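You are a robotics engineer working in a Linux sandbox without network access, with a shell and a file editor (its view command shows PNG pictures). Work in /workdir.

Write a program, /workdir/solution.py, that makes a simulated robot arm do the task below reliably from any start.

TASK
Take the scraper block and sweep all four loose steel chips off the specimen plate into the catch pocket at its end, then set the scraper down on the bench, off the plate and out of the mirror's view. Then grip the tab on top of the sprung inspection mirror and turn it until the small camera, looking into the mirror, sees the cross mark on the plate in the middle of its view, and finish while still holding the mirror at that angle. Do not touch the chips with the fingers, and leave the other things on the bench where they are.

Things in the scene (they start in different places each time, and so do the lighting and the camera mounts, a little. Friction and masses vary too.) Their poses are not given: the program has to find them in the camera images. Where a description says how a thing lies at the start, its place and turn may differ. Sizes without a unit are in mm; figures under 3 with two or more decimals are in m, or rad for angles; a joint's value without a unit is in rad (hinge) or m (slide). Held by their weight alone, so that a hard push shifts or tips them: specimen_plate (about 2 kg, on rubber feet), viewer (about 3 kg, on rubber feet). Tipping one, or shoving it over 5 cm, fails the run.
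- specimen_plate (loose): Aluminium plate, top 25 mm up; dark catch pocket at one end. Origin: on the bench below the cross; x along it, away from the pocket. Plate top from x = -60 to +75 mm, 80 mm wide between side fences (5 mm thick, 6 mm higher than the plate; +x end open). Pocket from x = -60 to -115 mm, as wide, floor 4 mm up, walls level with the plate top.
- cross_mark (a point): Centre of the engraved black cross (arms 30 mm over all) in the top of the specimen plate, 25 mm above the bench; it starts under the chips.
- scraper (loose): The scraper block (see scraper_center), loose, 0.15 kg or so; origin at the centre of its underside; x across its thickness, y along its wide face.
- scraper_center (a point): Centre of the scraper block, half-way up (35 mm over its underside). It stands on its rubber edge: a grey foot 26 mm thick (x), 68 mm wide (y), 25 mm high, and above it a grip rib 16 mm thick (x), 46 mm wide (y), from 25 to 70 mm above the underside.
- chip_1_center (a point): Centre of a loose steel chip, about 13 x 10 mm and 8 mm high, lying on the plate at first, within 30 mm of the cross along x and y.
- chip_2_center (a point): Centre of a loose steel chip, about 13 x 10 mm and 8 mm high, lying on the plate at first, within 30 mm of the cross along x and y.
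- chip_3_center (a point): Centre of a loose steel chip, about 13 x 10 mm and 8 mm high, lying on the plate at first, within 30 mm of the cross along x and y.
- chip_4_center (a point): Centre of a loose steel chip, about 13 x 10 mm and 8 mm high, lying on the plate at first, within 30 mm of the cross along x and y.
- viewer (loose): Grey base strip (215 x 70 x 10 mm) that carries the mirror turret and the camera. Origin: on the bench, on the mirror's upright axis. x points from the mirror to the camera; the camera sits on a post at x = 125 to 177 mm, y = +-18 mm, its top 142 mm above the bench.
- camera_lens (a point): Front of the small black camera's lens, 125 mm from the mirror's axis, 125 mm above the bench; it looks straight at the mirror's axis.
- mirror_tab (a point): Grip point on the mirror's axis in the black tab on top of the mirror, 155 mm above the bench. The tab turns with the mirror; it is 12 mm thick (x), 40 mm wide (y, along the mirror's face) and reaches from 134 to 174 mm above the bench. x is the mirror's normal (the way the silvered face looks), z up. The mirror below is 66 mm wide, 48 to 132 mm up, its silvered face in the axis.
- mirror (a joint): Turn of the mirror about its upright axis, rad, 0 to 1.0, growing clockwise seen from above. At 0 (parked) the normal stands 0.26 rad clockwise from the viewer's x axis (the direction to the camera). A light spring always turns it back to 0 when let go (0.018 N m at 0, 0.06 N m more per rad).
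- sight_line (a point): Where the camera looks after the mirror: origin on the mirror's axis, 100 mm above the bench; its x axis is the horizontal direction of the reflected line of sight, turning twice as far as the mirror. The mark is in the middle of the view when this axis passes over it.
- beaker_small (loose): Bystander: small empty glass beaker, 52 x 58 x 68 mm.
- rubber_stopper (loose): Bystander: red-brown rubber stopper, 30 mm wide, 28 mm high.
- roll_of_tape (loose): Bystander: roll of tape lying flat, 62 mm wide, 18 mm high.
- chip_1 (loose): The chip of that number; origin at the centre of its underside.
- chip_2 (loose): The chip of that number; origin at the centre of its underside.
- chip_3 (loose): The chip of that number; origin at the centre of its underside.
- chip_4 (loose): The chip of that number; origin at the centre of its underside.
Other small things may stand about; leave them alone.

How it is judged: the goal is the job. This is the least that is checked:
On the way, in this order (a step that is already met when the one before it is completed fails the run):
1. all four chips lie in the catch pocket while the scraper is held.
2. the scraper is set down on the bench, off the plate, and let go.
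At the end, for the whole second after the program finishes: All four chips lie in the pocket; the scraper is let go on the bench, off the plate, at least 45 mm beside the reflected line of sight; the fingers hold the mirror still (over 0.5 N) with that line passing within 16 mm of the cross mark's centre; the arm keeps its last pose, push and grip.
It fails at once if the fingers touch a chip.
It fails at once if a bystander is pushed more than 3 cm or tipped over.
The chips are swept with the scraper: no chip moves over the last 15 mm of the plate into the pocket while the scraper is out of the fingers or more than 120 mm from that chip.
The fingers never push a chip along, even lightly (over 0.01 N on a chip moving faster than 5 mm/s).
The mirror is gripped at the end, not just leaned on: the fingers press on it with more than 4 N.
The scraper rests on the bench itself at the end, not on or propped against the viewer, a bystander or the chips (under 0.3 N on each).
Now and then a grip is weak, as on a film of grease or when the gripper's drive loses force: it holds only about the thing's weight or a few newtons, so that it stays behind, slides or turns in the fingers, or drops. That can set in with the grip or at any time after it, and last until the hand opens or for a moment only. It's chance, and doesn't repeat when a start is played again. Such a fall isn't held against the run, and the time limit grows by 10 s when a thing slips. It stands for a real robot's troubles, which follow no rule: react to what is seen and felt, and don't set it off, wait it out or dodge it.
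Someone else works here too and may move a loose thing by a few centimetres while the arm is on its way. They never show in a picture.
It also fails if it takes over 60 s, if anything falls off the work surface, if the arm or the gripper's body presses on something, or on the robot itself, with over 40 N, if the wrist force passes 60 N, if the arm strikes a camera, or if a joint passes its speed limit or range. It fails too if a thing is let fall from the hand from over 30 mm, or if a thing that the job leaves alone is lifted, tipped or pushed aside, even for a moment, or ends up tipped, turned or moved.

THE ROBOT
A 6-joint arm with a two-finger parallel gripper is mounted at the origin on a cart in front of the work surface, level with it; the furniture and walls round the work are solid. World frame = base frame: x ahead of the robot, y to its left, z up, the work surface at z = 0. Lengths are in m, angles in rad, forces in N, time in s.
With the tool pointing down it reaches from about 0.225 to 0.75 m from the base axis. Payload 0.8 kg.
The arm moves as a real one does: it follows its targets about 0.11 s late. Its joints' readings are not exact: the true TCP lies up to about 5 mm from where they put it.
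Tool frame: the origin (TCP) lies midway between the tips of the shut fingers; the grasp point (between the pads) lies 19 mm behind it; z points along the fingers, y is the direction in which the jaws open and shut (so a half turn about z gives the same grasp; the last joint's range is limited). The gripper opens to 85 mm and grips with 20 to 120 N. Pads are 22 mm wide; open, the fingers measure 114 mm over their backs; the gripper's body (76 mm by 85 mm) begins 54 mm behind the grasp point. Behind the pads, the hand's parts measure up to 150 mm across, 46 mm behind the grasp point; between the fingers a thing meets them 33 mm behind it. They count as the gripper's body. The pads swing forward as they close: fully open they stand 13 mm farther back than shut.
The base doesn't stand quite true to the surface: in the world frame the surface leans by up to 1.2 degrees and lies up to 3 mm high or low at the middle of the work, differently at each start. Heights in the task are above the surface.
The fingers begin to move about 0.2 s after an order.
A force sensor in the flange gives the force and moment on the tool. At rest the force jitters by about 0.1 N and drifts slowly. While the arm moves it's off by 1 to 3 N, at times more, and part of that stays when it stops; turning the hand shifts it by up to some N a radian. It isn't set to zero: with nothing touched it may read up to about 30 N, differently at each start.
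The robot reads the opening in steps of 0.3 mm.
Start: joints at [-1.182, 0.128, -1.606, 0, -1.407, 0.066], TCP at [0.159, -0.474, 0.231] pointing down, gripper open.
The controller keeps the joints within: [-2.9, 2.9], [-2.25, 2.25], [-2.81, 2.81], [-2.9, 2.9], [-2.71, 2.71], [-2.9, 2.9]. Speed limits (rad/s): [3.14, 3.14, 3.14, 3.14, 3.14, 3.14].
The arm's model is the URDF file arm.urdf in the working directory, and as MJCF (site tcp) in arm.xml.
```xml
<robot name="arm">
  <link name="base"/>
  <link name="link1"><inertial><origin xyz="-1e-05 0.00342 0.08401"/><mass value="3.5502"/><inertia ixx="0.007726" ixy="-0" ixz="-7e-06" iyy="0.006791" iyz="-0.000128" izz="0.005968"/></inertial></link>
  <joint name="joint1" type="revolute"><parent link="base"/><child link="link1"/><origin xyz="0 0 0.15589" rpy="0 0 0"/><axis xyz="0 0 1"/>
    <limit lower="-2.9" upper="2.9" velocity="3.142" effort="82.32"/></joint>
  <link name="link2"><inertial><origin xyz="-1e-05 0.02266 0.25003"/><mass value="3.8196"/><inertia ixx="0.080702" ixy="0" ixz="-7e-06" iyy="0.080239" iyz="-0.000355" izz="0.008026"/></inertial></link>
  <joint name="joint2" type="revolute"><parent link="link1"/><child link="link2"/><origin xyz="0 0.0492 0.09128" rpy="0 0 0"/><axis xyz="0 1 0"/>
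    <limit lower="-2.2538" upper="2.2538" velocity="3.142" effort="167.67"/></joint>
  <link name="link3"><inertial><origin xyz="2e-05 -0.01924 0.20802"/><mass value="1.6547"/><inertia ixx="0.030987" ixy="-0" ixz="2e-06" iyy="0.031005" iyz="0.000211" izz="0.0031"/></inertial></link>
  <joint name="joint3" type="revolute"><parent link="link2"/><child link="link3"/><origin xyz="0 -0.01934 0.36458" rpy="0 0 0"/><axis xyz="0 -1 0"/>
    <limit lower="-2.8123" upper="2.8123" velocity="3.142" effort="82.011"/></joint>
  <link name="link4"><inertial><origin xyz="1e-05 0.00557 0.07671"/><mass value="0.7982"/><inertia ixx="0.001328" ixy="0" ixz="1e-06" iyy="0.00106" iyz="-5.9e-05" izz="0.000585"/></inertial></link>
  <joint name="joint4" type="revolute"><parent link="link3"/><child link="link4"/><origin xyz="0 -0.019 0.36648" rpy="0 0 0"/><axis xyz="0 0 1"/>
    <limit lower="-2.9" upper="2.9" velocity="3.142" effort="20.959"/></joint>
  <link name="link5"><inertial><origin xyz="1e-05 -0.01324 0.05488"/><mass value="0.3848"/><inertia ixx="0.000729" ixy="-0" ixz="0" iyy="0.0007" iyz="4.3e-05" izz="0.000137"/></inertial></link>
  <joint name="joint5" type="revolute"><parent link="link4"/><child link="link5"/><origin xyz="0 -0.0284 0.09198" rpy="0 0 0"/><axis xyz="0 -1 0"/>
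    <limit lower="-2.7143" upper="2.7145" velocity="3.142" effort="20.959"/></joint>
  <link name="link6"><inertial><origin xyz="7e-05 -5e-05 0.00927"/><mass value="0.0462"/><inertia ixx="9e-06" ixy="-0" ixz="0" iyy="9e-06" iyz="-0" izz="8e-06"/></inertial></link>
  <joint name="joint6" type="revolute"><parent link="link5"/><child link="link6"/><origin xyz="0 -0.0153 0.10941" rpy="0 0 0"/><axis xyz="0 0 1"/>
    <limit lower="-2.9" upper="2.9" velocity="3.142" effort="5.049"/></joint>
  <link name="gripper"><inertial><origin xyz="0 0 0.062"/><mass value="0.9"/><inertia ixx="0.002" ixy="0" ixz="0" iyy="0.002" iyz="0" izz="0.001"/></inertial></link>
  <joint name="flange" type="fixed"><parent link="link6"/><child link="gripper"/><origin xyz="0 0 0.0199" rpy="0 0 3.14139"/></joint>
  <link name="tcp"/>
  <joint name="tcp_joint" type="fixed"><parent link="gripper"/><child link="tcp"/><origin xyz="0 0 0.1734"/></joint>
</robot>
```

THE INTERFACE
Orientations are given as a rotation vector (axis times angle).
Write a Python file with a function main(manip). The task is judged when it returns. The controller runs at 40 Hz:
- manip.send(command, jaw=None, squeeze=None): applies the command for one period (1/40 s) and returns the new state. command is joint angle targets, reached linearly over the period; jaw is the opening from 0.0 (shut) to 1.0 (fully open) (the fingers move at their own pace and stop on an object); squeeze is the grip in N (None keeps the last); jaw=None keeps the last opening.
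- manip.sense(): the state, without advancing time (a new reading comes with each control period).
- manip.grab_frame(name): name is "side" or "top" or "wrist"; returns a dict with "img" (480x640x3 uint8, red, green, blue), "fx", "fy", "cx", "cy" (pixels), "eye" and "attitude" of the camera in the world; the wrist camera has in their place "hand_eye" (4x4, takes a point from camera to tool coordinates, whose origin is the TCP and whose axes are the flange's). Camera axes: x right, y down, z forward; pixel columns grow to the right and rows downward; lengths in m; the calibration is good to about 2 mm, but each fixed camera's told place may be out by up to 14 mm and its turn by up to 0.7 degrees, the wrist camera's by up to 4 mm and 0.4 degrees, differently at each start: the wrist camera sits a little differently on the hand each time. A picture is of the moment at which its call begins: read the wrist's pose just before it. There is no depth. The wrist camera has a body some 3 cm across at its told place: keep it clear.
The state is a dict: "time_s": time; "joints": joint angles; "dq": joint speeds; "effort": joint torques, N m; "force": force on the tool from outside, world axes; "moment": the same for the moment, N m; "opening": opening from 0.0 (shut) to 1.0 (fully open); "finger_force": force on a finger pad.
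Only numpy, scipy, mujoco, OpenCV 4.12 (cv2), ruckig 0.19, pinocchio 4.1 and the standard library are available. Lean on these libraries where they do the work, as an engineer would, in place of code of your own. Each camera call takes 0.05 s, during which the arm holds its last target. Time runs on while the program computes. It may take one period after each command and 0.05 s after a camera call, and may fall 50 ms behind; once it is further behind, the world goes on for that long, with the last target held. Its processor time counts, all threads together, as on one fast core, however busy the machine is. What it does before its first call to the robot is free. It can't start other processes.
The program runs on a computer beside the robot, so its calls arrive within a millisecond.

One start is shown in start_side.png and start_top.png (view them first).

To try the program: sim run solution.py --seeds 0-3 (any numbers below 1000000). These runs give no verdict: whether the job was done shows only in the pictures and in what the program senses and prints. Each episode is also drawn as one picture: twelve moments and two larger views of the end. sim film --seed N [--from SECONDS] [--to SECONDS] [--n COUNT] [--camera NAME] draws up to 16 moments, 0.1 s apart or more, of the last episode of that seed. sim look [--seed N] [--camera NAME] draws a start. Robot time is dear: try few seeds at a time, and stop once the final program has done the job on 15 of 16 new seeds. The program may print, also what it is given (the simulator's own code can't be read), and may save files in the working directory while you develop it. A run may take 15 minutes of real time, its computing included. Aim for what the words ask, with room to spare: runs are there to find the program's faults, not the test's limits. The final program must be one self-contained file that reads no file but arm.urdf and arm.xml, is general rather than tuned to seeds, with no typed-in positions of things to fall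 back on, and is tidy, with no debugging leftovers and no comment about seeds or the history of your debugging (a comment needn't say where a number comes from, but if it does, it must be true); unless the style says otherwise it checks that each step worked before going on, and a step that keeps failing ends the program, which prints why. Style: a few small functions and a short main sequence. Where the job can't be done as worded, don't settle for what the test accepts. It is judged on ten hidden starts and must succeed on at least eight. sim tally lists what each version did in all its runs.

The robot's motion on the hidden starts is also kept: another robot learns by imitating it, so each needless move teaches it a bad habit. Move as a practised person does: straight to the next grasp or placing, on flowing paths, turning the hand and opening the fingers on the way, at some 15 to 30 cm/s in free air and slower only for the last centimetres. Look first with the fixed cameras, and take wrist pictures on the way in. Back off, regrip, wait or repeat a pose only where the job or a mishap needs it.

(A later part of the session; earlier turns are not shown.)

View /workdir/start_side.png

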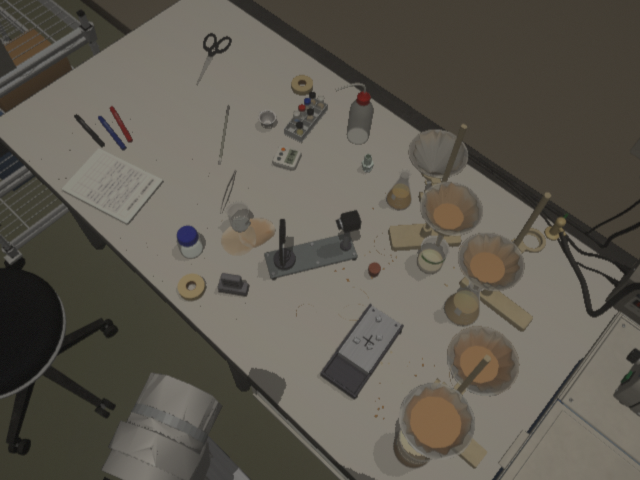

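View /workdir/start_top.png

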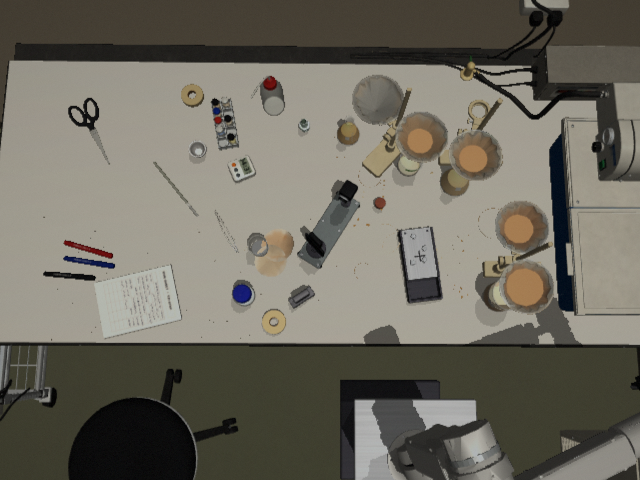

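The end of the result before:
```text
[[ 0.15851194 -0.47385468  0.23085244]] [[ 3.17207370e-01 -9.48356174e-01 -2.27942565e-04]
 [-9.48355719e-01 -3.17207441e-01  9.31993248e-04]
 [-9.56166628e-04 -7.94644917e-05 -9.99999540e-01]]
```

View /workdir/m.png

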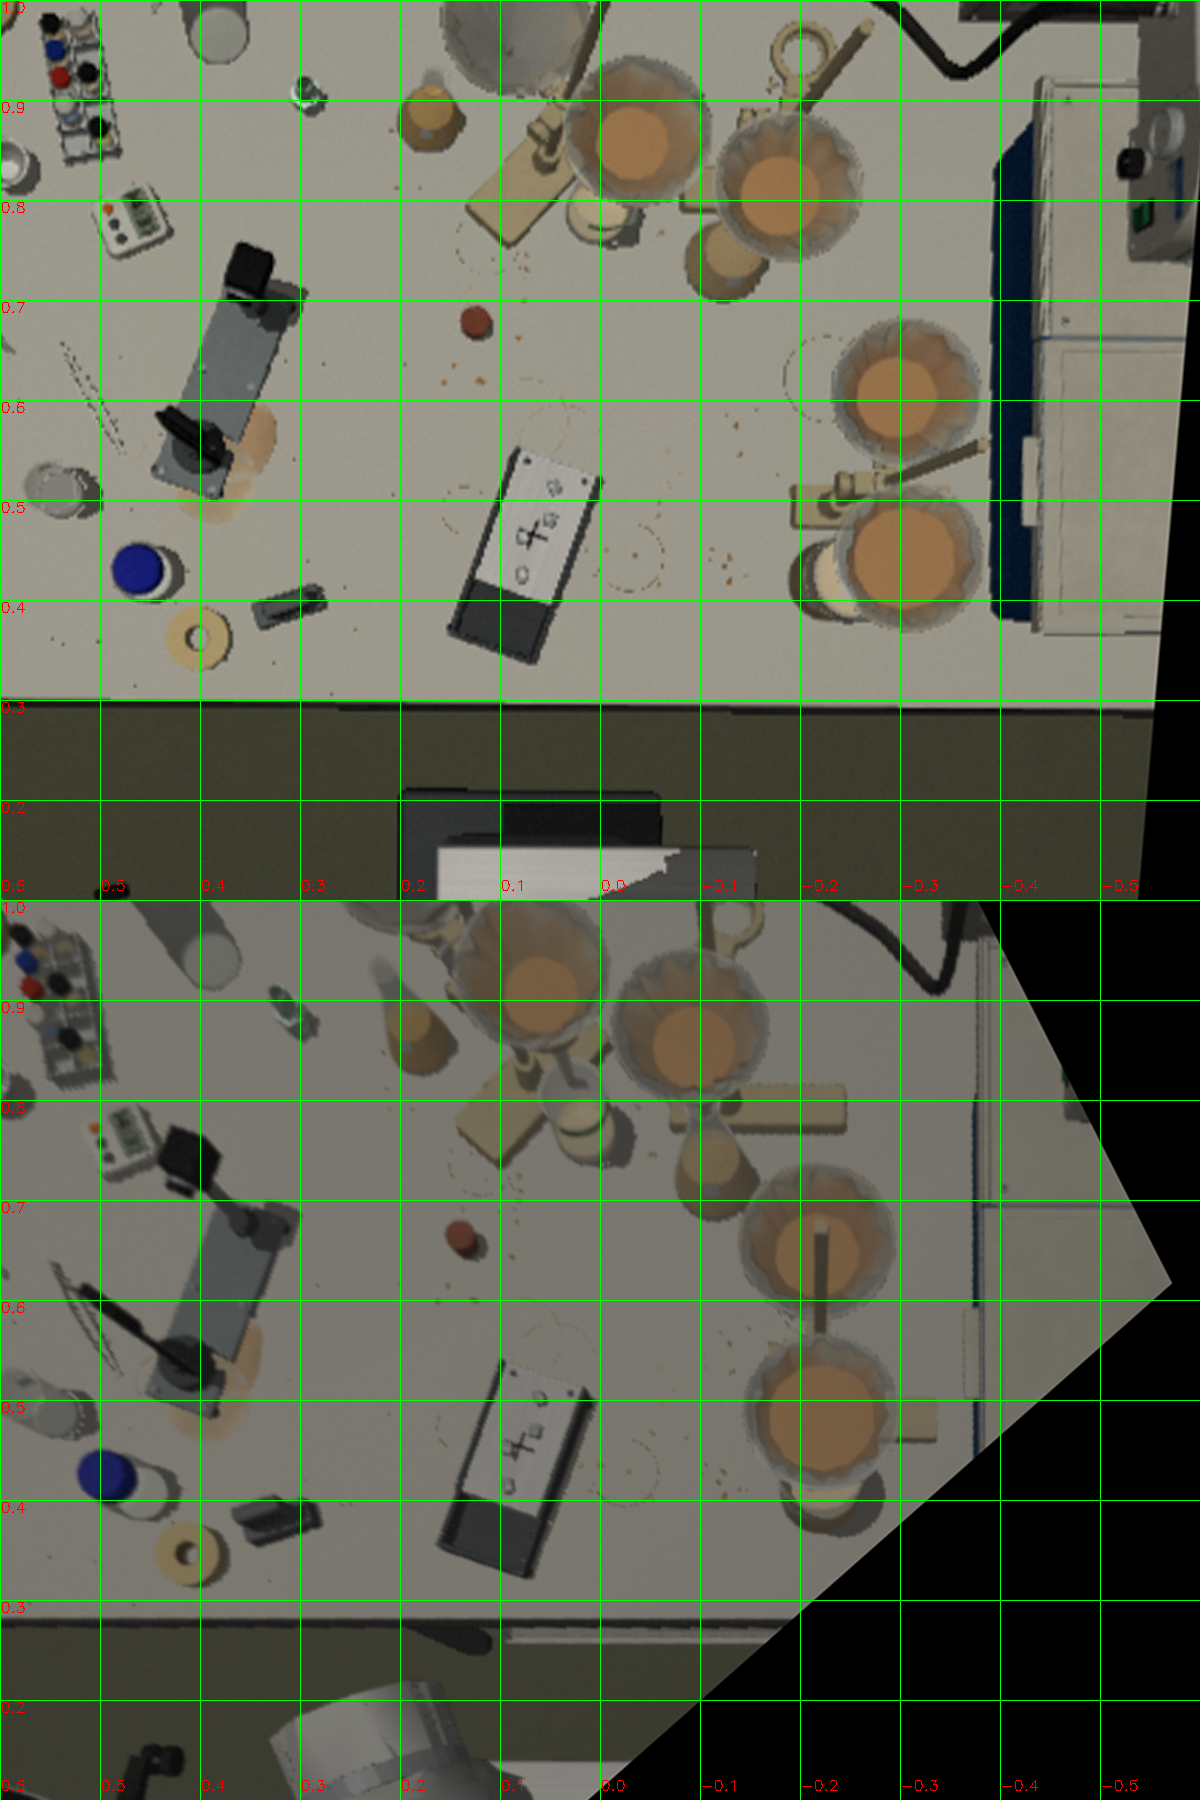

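```bash
cd /workdir; cat > explore.py <<'E'
import pickle, numpy as np, mujoco
from scipy.spatial.transform import Rotation as Ro
m=mujoco.MjModel.from_xml_path('arm.xml');D=mujoco.MjData(m)
def fk(q):
    D.qpos[:]=q;mujoco.mj_kinematics(m,D);mujoco.mj_comPos(m,D);return D.site_xpos[0].copy(),D.site_xmat[0].reshape(3,3).copy()
def ik(p,q):
    c,s=np.cos(p[3]),np.sin(p[3]);Rg=np.array([[c,s,0],[s,-c,0],[0,0,-1]])
    J=np.zeros((6,6))
    for _ in range(3):
        x,R=fk(q);mujoco.mj_jacSite(m,D,J[:3],J[3:],0)
        q=q+np.linalg.solve(J,np.r_[p[:3]-x,Ro.from_matrix(Rg@R.T).as_rotvec()])
    return q
def main(manip):
    s=manip.sense();q=s['joints'].copy();x,R=fk(q);p=np.r_[x,np.arctan2(R[1,0],R[0,0])]
    log=[];fr=[]
    def pic(n='wrist'):
        st=manip.sense();f=manip.grab_frame(n);f['s']=st;f['name']=n;fr.append(f)
    def go(g,T,jaw=None,pics=()):
        nonlocal p,q
        g=np.array(g);p0=p;n=int(T*40)
        for i in range(1,n+9):
            u=min(i/n,1);p=p0+(g-p0)*(10*u**3-15*u**4+6*u**5);q=ik(p,q)
            s=manip.send(q,jaw,40);log.append((p,q,s))
            if i in pics: pic()
        pic()
    pic('top');pic('side');pic()
    go([.27,-.05,.25,0],1.8)
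    go([.39,.315,.2,1.85],1.8,pics=(25,36,50))
    go([.39,.315,.1,1.85],.8,jaw=.55)
    go([.46,.07,.2,1.22],1.3)
    go([.46,.07,.11,1.22],.8,jaw=0.19)
    go([.46,.15,.3,1.1],1.2,jaw=1.)
    go([.54,.40,.3,.93],1.3,pics=(26,))
    go([.54,.40,.2,.93],.8,jaw=.55)
    go([.54,.40,.2,.93],.6,jaw=0.)
    pickle.dump((log,fr),open('/workdir/data/ex0.pkl','wb'))
E
sim run explore.py --seeds 0; python3 -c "
import pickle,cv2,numpy as np
log,fr=pickle.load(open('data/ex0.pkl','rb'))
ims=[f['img'] for f in fr[4:16]]
cv2.imwrite('m.png',np.vstack([np.hstack(ims[i*3:i*3+3]) for i in range(4)])[...,::-1])
"
```

View /workdir/m.png

```text
seed 0: ran (14.3 s)
  peaks (forces smoothed over 0.04 s; joint_speed as a share of its limit): {'wrist_N': 1.99, 'joint_speed': 0.43}
seed 0 drawn, picture: /workdir/pics/film_3_0.png
1 run
```

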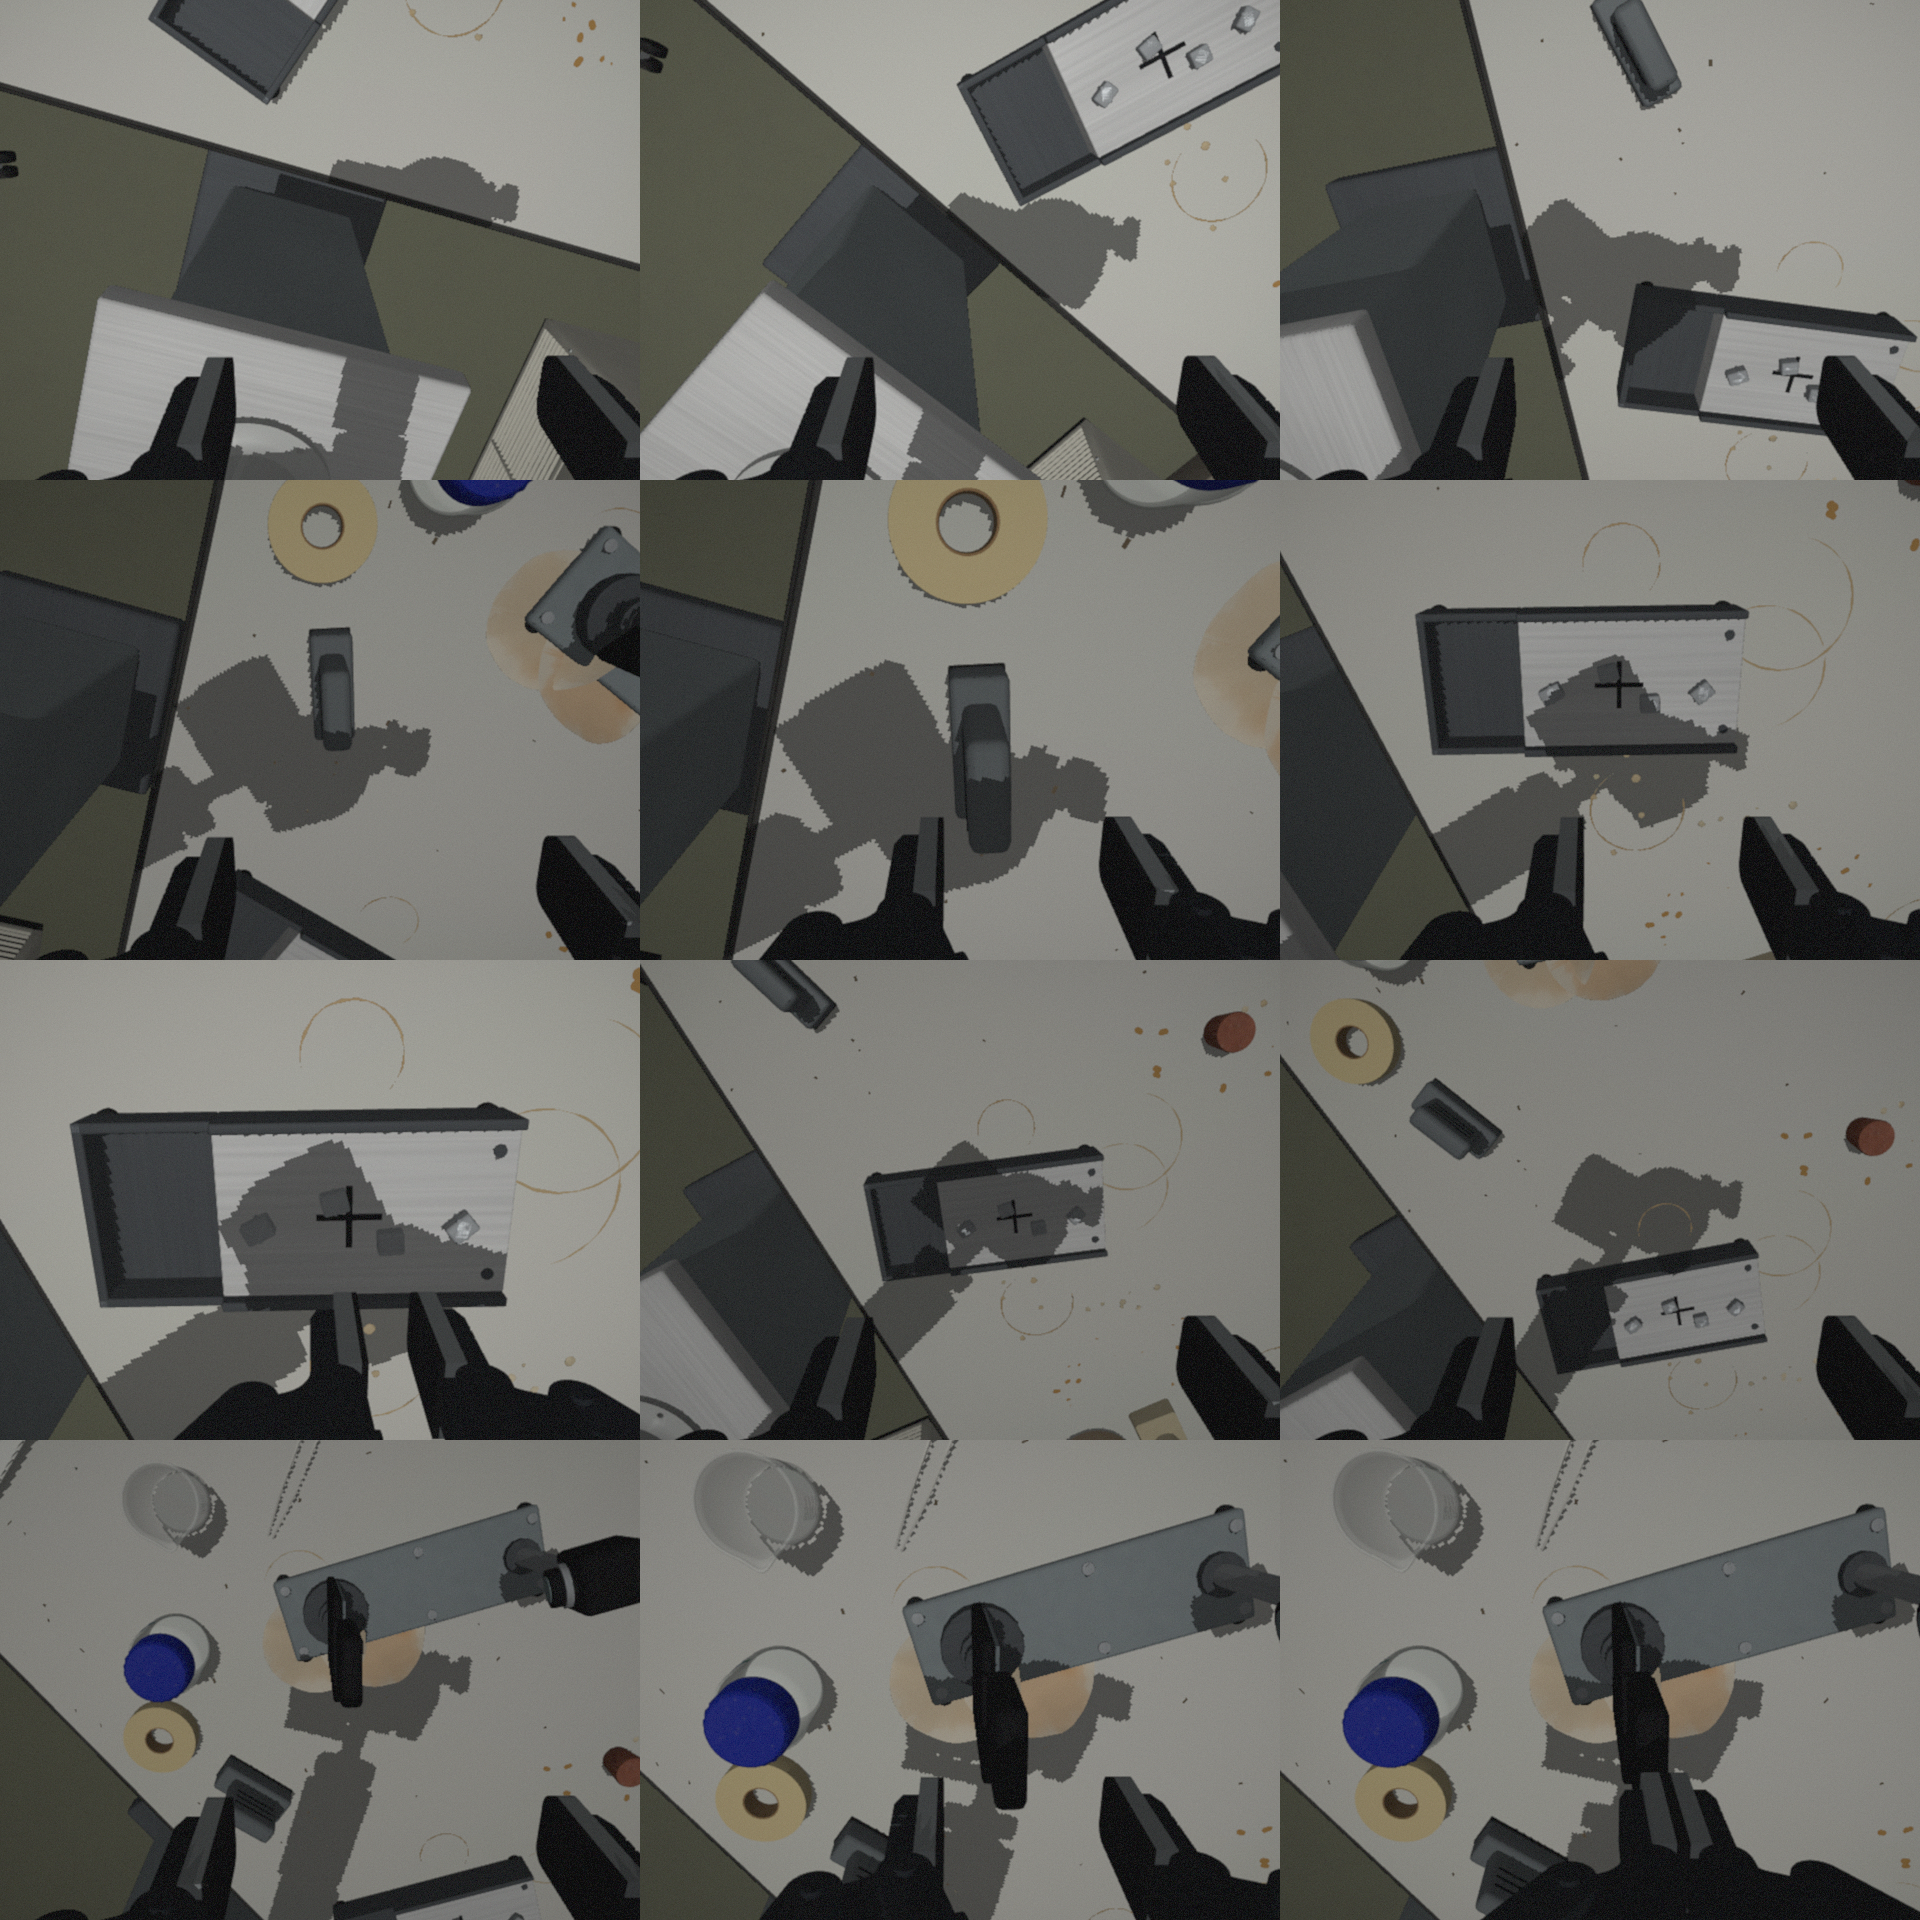

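```bash
cd /workdir; python3 -c "
import pickle,cv2,numpy as np
from explore import fk
np.set_printoptions(precision=4,suppress=True,linewidth=200)
log,fr=pickle.load(open('data/ex0.pkl','rb'))
def z(i,x,y,w,h,k): return cv2.resize((255*(fr[i]['img'][y:y+h,x:x+w]/200.).clip(0,1)**.55).astype(np.uint8),None,fx=k,fy=k,interpolation=cv2.INTER_CUBIC)
a=np.hstack([z(8,240,160,200,240,3),z(14,240,140,200,240,3),z(13,270,60,150,180,4)])
b=np.hstack([z(10,40,130,500,200,2.4)[:480],z(11,60,0,150,120,4)])
cv2.imwrite('m.png',np.vstack([a,b])[...,::-1])
for i in list(range(80,165,2))+list(range(len(log)-70,len(log),3)):
    p,q,s=log[i];print('%.3f'%s['time_s'],p[:3],(fk(s['joints'])[0]-p[:3])*1e3,s['force']-log[0][2]['force'],s['dq'][:3],round(s['opening'],3),s['finger_force'])
"
```

View /workdir/m.png

View /workdir/pics/film_3_0.png

```text
2.225 [ 0.27 -0.05  0.25] [-0.1465 -0.1026 -0.1225] [-6.6843 -2.6127 -0.6234] [-0.0015  0.0066  0.0029] 0.999 0.0
2.275 [ 0.2701 -0.0498  0.25  ] [-0.1943 -0.3431 -0.0725] [-6.6738 -2.4805 -0.7144] [-0.0028 -0.0019  0.0036] 0.999 0.0
2.325 [ 0.2704 -0.0489  0.2498] [-0.4398 -1.185   0.0538] [-6.6    -3.0302 -0.7751] [0.0049 0.0043 0.0015] 0.999 0.0
2.375 [ 0.2709 -0.0471  0.2496] [-0.9418 -2.6656  0.2677] [-6.981  -3.3572 -0.7397] [0.0437 0.0094 0.0047] 0.999 0.0
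2.425 [ 0.2719 -0.0441  0.2492] [-1.7212 -4.6733  0.5619] [-6.7657 -3.3606 -0.5496] [0.1016 0.0121 0.0004] 0.999 0.0
2.475 [ 0.2734 -0.0398  0.2486] [-2.7279 -7.1213  0.9203] [-7.0105 -3.6468 -0.4665] [0.1835 0.0267 0.0008] 0.999 0.0
2.525 [ 0.2753 -0.0339  0.2478] [-3.5861 -9.9138  1.3185] [-7.4202 -4.1031  0.1244] [0.2773 0.0425 0.0045] 0.999 0.0
2.575 [ 0.2777 -0.0265  0.2468] [ -4.4164 -12.9612   1.7529] [-7.0921 -4.3127  0.3085] [0.3783 0.0649 0.0101] 0.999 0.0
2.625 [ 0.2807 -0.0174  0.2455] [ -5.4218 -16.1934   2.2148] [-6.7846 -4.7139 -0.3054] [0.4804 0.0916 0.0147] 0.999 0.0
2.675 [ 0.2842 -0.0067  0.2441] [ -6.473  -19.4812   2.6831] [-6.7181 -3.9761 -0.4271] [0.5863 0.1305 0.0311] 0.999 0.0
2.725 [0.2883 0.0056 0.2424] [ -7.4776 -22.7336   3.1527] [-6.5519 -4.1337 -1.4189] [0.6844 0.1762 0.051 ] 0.999 0.0
2.775 [0.2928 0.0193 0.2405] [ -8.4274 -25.8585   3.6123] [-6.4566 -4.3214 -1.5641] [0.7739 0.2339 0.0754] 0.999 0.0
2.825 [0.2977 0.0343 0.2385] [ -9.3097 -28.7788   4.0488] [-7.5316 -4.7626  0.2141] [0.8477 0.294  0.1081] 0.999 0.0
2.925 [0.303  0.0505 0.2362] [ -6.9777 -21.8249   2.9425] [-5.7145 -5.6635 -0.5857] [0.5492 0.2411 0.0959] 0.999 0.0
2.975 [0.3087 0.0676 0.2339] [ -9.838  -29.2011   3.9518] [-7.489  -7.1744 -0.0135] [0.6839 0.3245 0.1481] 0.999 0.0
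3.025 [0.3146 0.0856 0.2314] [-11.3164 -34.0872   4.8278] [-7.7577 -8.5899  1.7772] [0.8322 0.463  0.2345] 0.999 0.0
3.075 [0.3207 0.1041 0.2289] [-11.8013 -36.7793   5.3949] [-7.3544 -5.7899  0.9091] [0.8954 0.5821 0.3042] 0.999 0.0
3.125 [0.3269 0.123  0.2263] [-12.0821 -38.2328   5.6783] [-7.0884 -7.3393 -0.6204] [0.9012 0.6677 0.3664] 0.999 0.0
3.225 [0.3331 0.142  0.2237] [ -6.9023 -22.5871   3.2815] [-5.9476 -6.734   0.2269] [0.5724 0.5481 0.3156] 0.999 0.0
3.275 [0.3393 0.1609 0.2211] [ -9.8144 -29.9239   3.8796] [-6.639  -9.2406  0.4144] [0.5135 0.477  0.2962] 0.999 0.0
3.325 [0.3454 0.1794 0.2186] [-12.0439 -35.1596   4.6935] [ -5.8741 -11.4222  -0.6187] [0.597  0.621  0.4257] 0.999 0.0
3.375 [0.3513 0.1974 0.2161] [-12.2773 -36.7414   5.2971] [ -7.211  -10.4398  -0.5726] [0.638  0.7543 0.5324] 0.999 0.0
3.425 [0.357  0.2145 0.2138] [-11.7371 -36.1744   5.4472] [-6.7431 -9.8381  0.7793] [0.611  0.8062 0.5876] 0.999 0.0
3.475 [0.3623 0.2307 0.2115] [-11.1603 -34.6268   5.1911] [-5.427  -9.6132 -0.9062] [0.5647 0.8105 0.6098] 0.999 0.0
3.525 [0.3672 0.2457 0.2095] [-10.5621 -32.5182   4.712 ] [-4.2168 -9.9004 -1.2066] [0.5079 0.7846 0.6107] 0.999 0.0
3.625 [0.3717 0.2594 0.2076] [ -5.4615 -16.5459   1.9718] [-4.4222 -8.88   -1.6711] [0.2815 0.511  0.4154] 0.999 0.0
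3.675 [0.3758 0.2717 0.2059] [ -6.8672 -19.9894   2.012 ] [ -5.334  -11.4536  -0.4658] [0.2288 0.3964 0.3353] 0.999 0.0
3.725 [0.3793 0.2824 0.2045] [ -7.7832 -21.6591   2.3236] [ -5.6813 -11.9035  -0.0832] [0.2504 0.4617 0.4215] 0.999 0.0
3.775 [0.3823 0.2915 0.2032] [ -7.2335 -20.3516   2.5006] [ -3.73   -12.0145   0.4627] [0.246  0.4971 0.4633] 0.999 0.0
3.825 [0.3847 0.2989 0.2022] [ -6.0704 -17.5162   2.2953] [ -2.6023 -11.1016   0.0412] [0.2199 0.4729 0.4417] 0.999 0.0
3.875 [0.3866 0.3048 0.2014] [ -4.9483 -14.2972   1.7723] [ -2.3784 -10.476    0.0748] [0.1857 0.4115 0.3829] 0.999 0.0
3.925 [0.3881 0.3091 0.2008] [ -3.9524 -11.1101   1.1367] [ -3.6639 -10.6412  -0.6214] [0.1505 0.3366 0.3161] 0.999 0.0
3.975 [0.3891 0.3121 0.2004] [-3.0329 -8.1048  0.5548] [ -2.8694 -11.2656  -0.3572] [0.1132 0.2558 0.2445] 0.999 0.0
4.025 [0.3896 0.3139 0.2002] [-2.1935 -5.4062  0.0919] [ -2.9175 -10.3876  -0.2069] [0.0781 0.186  0.1799] 0.999 0.0
4.075 [0.3899 0.3148 0.2   ] [-1.4726 -3.1585 -0.2347] [ -2.4307 -11.4632   0.1638] [0.0483 0.1198 0.1154] 0.999 0.0
4.125 [0.39  0.315 0.2  ] [-0.8997 -1.536  -0.3765] [ -2.4183 -12.1398  -0.3307] [0.0264 0.0599 0.0647] 0.999 0.0
4.175 [0.39  0.315 0.2  ] [-0.5356 -0.6471 -0.3437] [ -2.6767 -11.4499  -0.1857] [0.0066 0.018  0.0303] 0.999 0.0
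4.225 [0.39  0.315 0.2  ] [-0.3513 -0.3536 -0.1917] [ -2.3378 -11.7156  -0.1742] [0.0017 0.0026 0.0098] 0.999 0.0
4.275 [0.39  0.315 0.2  ] [-0.2727 -0.2841 -0.0796] [ -2.3002 -11.6502  -0.0903] [-0.0009 -0.0022  0.0024] 0.999 0.0
4.325 [0.39  0.315 0.2  ] [-0.2404 -0.2544 -0.0519] [ -2.5901 -11.6934  -0.6598] [-0.0009  0.0039  0.0023] 0.999 0.0
4.425 [0.39  0.315 0.2  ] [-0.1738 -0.1944  0.0355] [ -2.5996 -11.6131  -0.4586] [ 0.0001 -0.0017  0.0003] 0.999 0.0
4.475 [0.39   0.315  0.1993] [-0.1296 -0.1543  0.7599] [ -2.4248 -11.3877  -0.57  ] [-0.      0.0023  0.002 ] 0.999 0.0
4.525 [0.39  0.315 0.197] [-0.0026 -0.0339  3.0161] [ -2.6206 -11.5493  -0.1874] [-0.0015  0.0016  0.0036] 0.999 0.0
11.175 [0.54   0.4    0.2993] [-0.4257  0.2748  0.2067] [-7.0693 -8.4174 -0.8346] [ 0.0042 -0.003   0.0031] 0.999 0.0
11.250 [0.54   0.4    0.2951] [-0.4109  0.227   4.5143] [-6.9052 -8.442  -0.2168] [ 0.0004 -0.0123 -0.0303] 0.999 0.0
11.325 [0.54   0.4    0.2861] [ 0.0453  0.4316 11.2524] [-7.5041 -8.6262  0.3444] [-0.0037 -0.0355 -0.1944] 0.971 0.0
11.400 [0.54   0.4    0.2725] [ 0.3702  0.5336 17.4292] [-6.5044 -8.607   0.6224] [-0.0013 -0.049  -0.3694] 0.856 0.0
11.475 [0.54   0.4    0.2558] [ 0.3362  0.4192 21.8687] [-6.3484 -8.1803 -1.0981] [-0.0008 -0.0528 -0.4866] 0.735 0.0
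11.550 [0.54   0.4    0.2384] [ 0.2689  0.339  23.7414] [-6.899  -8.088   0.0584] [ 0.     -0.0327 -0.5412] 0.605 0.0
11.625 [0.54   0.4    0.2226] [ 0.1029  0.2063 22.3793] [-7.1509 -8.7237  0.7306] [-0.0041 -0.002  -0.5091] 0.549 0.0
11.700 [0.54   0.4    0.2104] [-0.1625 -0.0091 18.3428] [-6.9035 -8.731  -0.1277] [-0.0005  0.0028 -0.4241] 0.549 0.0
11.775 [0.54  0.4   0.203] [-0.3672 -0.1789 12.6943] [-6.4734 -8.4985 -0.1151] [-0.0005  0.018  -0.2976] 0.549 0.0
11.850 [0.54   0.4    0.2002] [-0.4828 -0.2711  6.3493] [-6.9639 -8.7593 -0.3157] [-0.0017  0.0252 -0.1615] 0.549 0.0
11.925 [0.54 0.4  0.2 ] [-0.4167 -0.2205  2.0276] [-6.2573 -8.3755 -0.172 ] [ 0.0031  0.0145 -0.0523] 0.549 0.0
12.000 [0.54 0.4  0.2 ] [-0.1349 -0.0249  0.9971] [-6.424  -8.2922 -0.2181] [-0.0035  0.002   0.001 ] 0.549 0.0
12.075 [0.54 0.4  0.2 ] [0.1256 0.0854 0.9968] [-6.5198 -8.0249 -0.1008] [-0.0031 -0.002   0.001 ] 0.549 0.0
12.200 [0.54 0.4  0.2 ] [0.2615 0.1156 0.9096] [-6.42   -8.2086  0.096 ] [ 0.0004  0.0045 -0.0022] 0.549 0.0
12.275 [0.54 0.4  0.2 ] [0.2661 0.1083 0.7308] [-6.7311 -8.1357 -0.124 ] [ 0.0035  0.0009 -0.0007] 0.549 0.0
12.350 [0.54 0.4  0.2 ] [0.193  0.0485 0.4739] [-6.5858 -7.9016  0.0358] [-0.0006  0.0034 -0.0027] 0.549 0.0
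12.425 [0.54 0.4  0.2 ] [ 0.1373 -0.      0.291 ] [-6.7254 -7.7872 -0.2858] [-0.0002  0.0004 -0.0021] 0.438 0.0
12.500 [0.54 0.4  0.2 ] [ 0.1043 -0.0269  0.1748] [-6.4213 -7.9881  0.2351] [ 0.0008  0.0007 -0.0038] 0.307 0.0
12.575 [0.54 0.4  0.2 ] [ 0.0867 -0.0421  0.1149] [-6.5455 -7.9607  0.307 ] [ 0.0024 -0.0005 -0.002 ] 0.174 0.0
12.650 [0.54 0.4  0.2 ] [ 0.0761 -0.0481  0.0787] [-6.4567 -7.9141  0.229 ] [ 0.0002 -0.0002 -0.0011] 0.043 0.0
12.725 [0.54 0.4  0.2 ] [ 0.0411 -0.0217  0.0523] [-6.6291 -7.7137  0.239 ] [-0.0013 -0.0006 -0.0001] 0.0 0.0
12.800 [0.54 0.4  0.2 ] [ 0.0266 -0.0123  0.0386] [-6.5054 -7.6942  0.3006] [-0.0006  0.0033  0.0001] 0.0 0.0
12.875 [0.54 0.4  0.2 ] [ 0.0241 -0.0151  0.0248] [-6.6001 -7.6771  0.2392] [-0.0005 -0.0018 -0.0033] 0.0 0.0
12.950 [0.54 0.4  0.2 ] [ 0.0208 -0.0198  0.0164] [-6.6638 -7.8798  0.0349] [ 0.0002 -0.0011 -0.0019] 0.0 0.0
```

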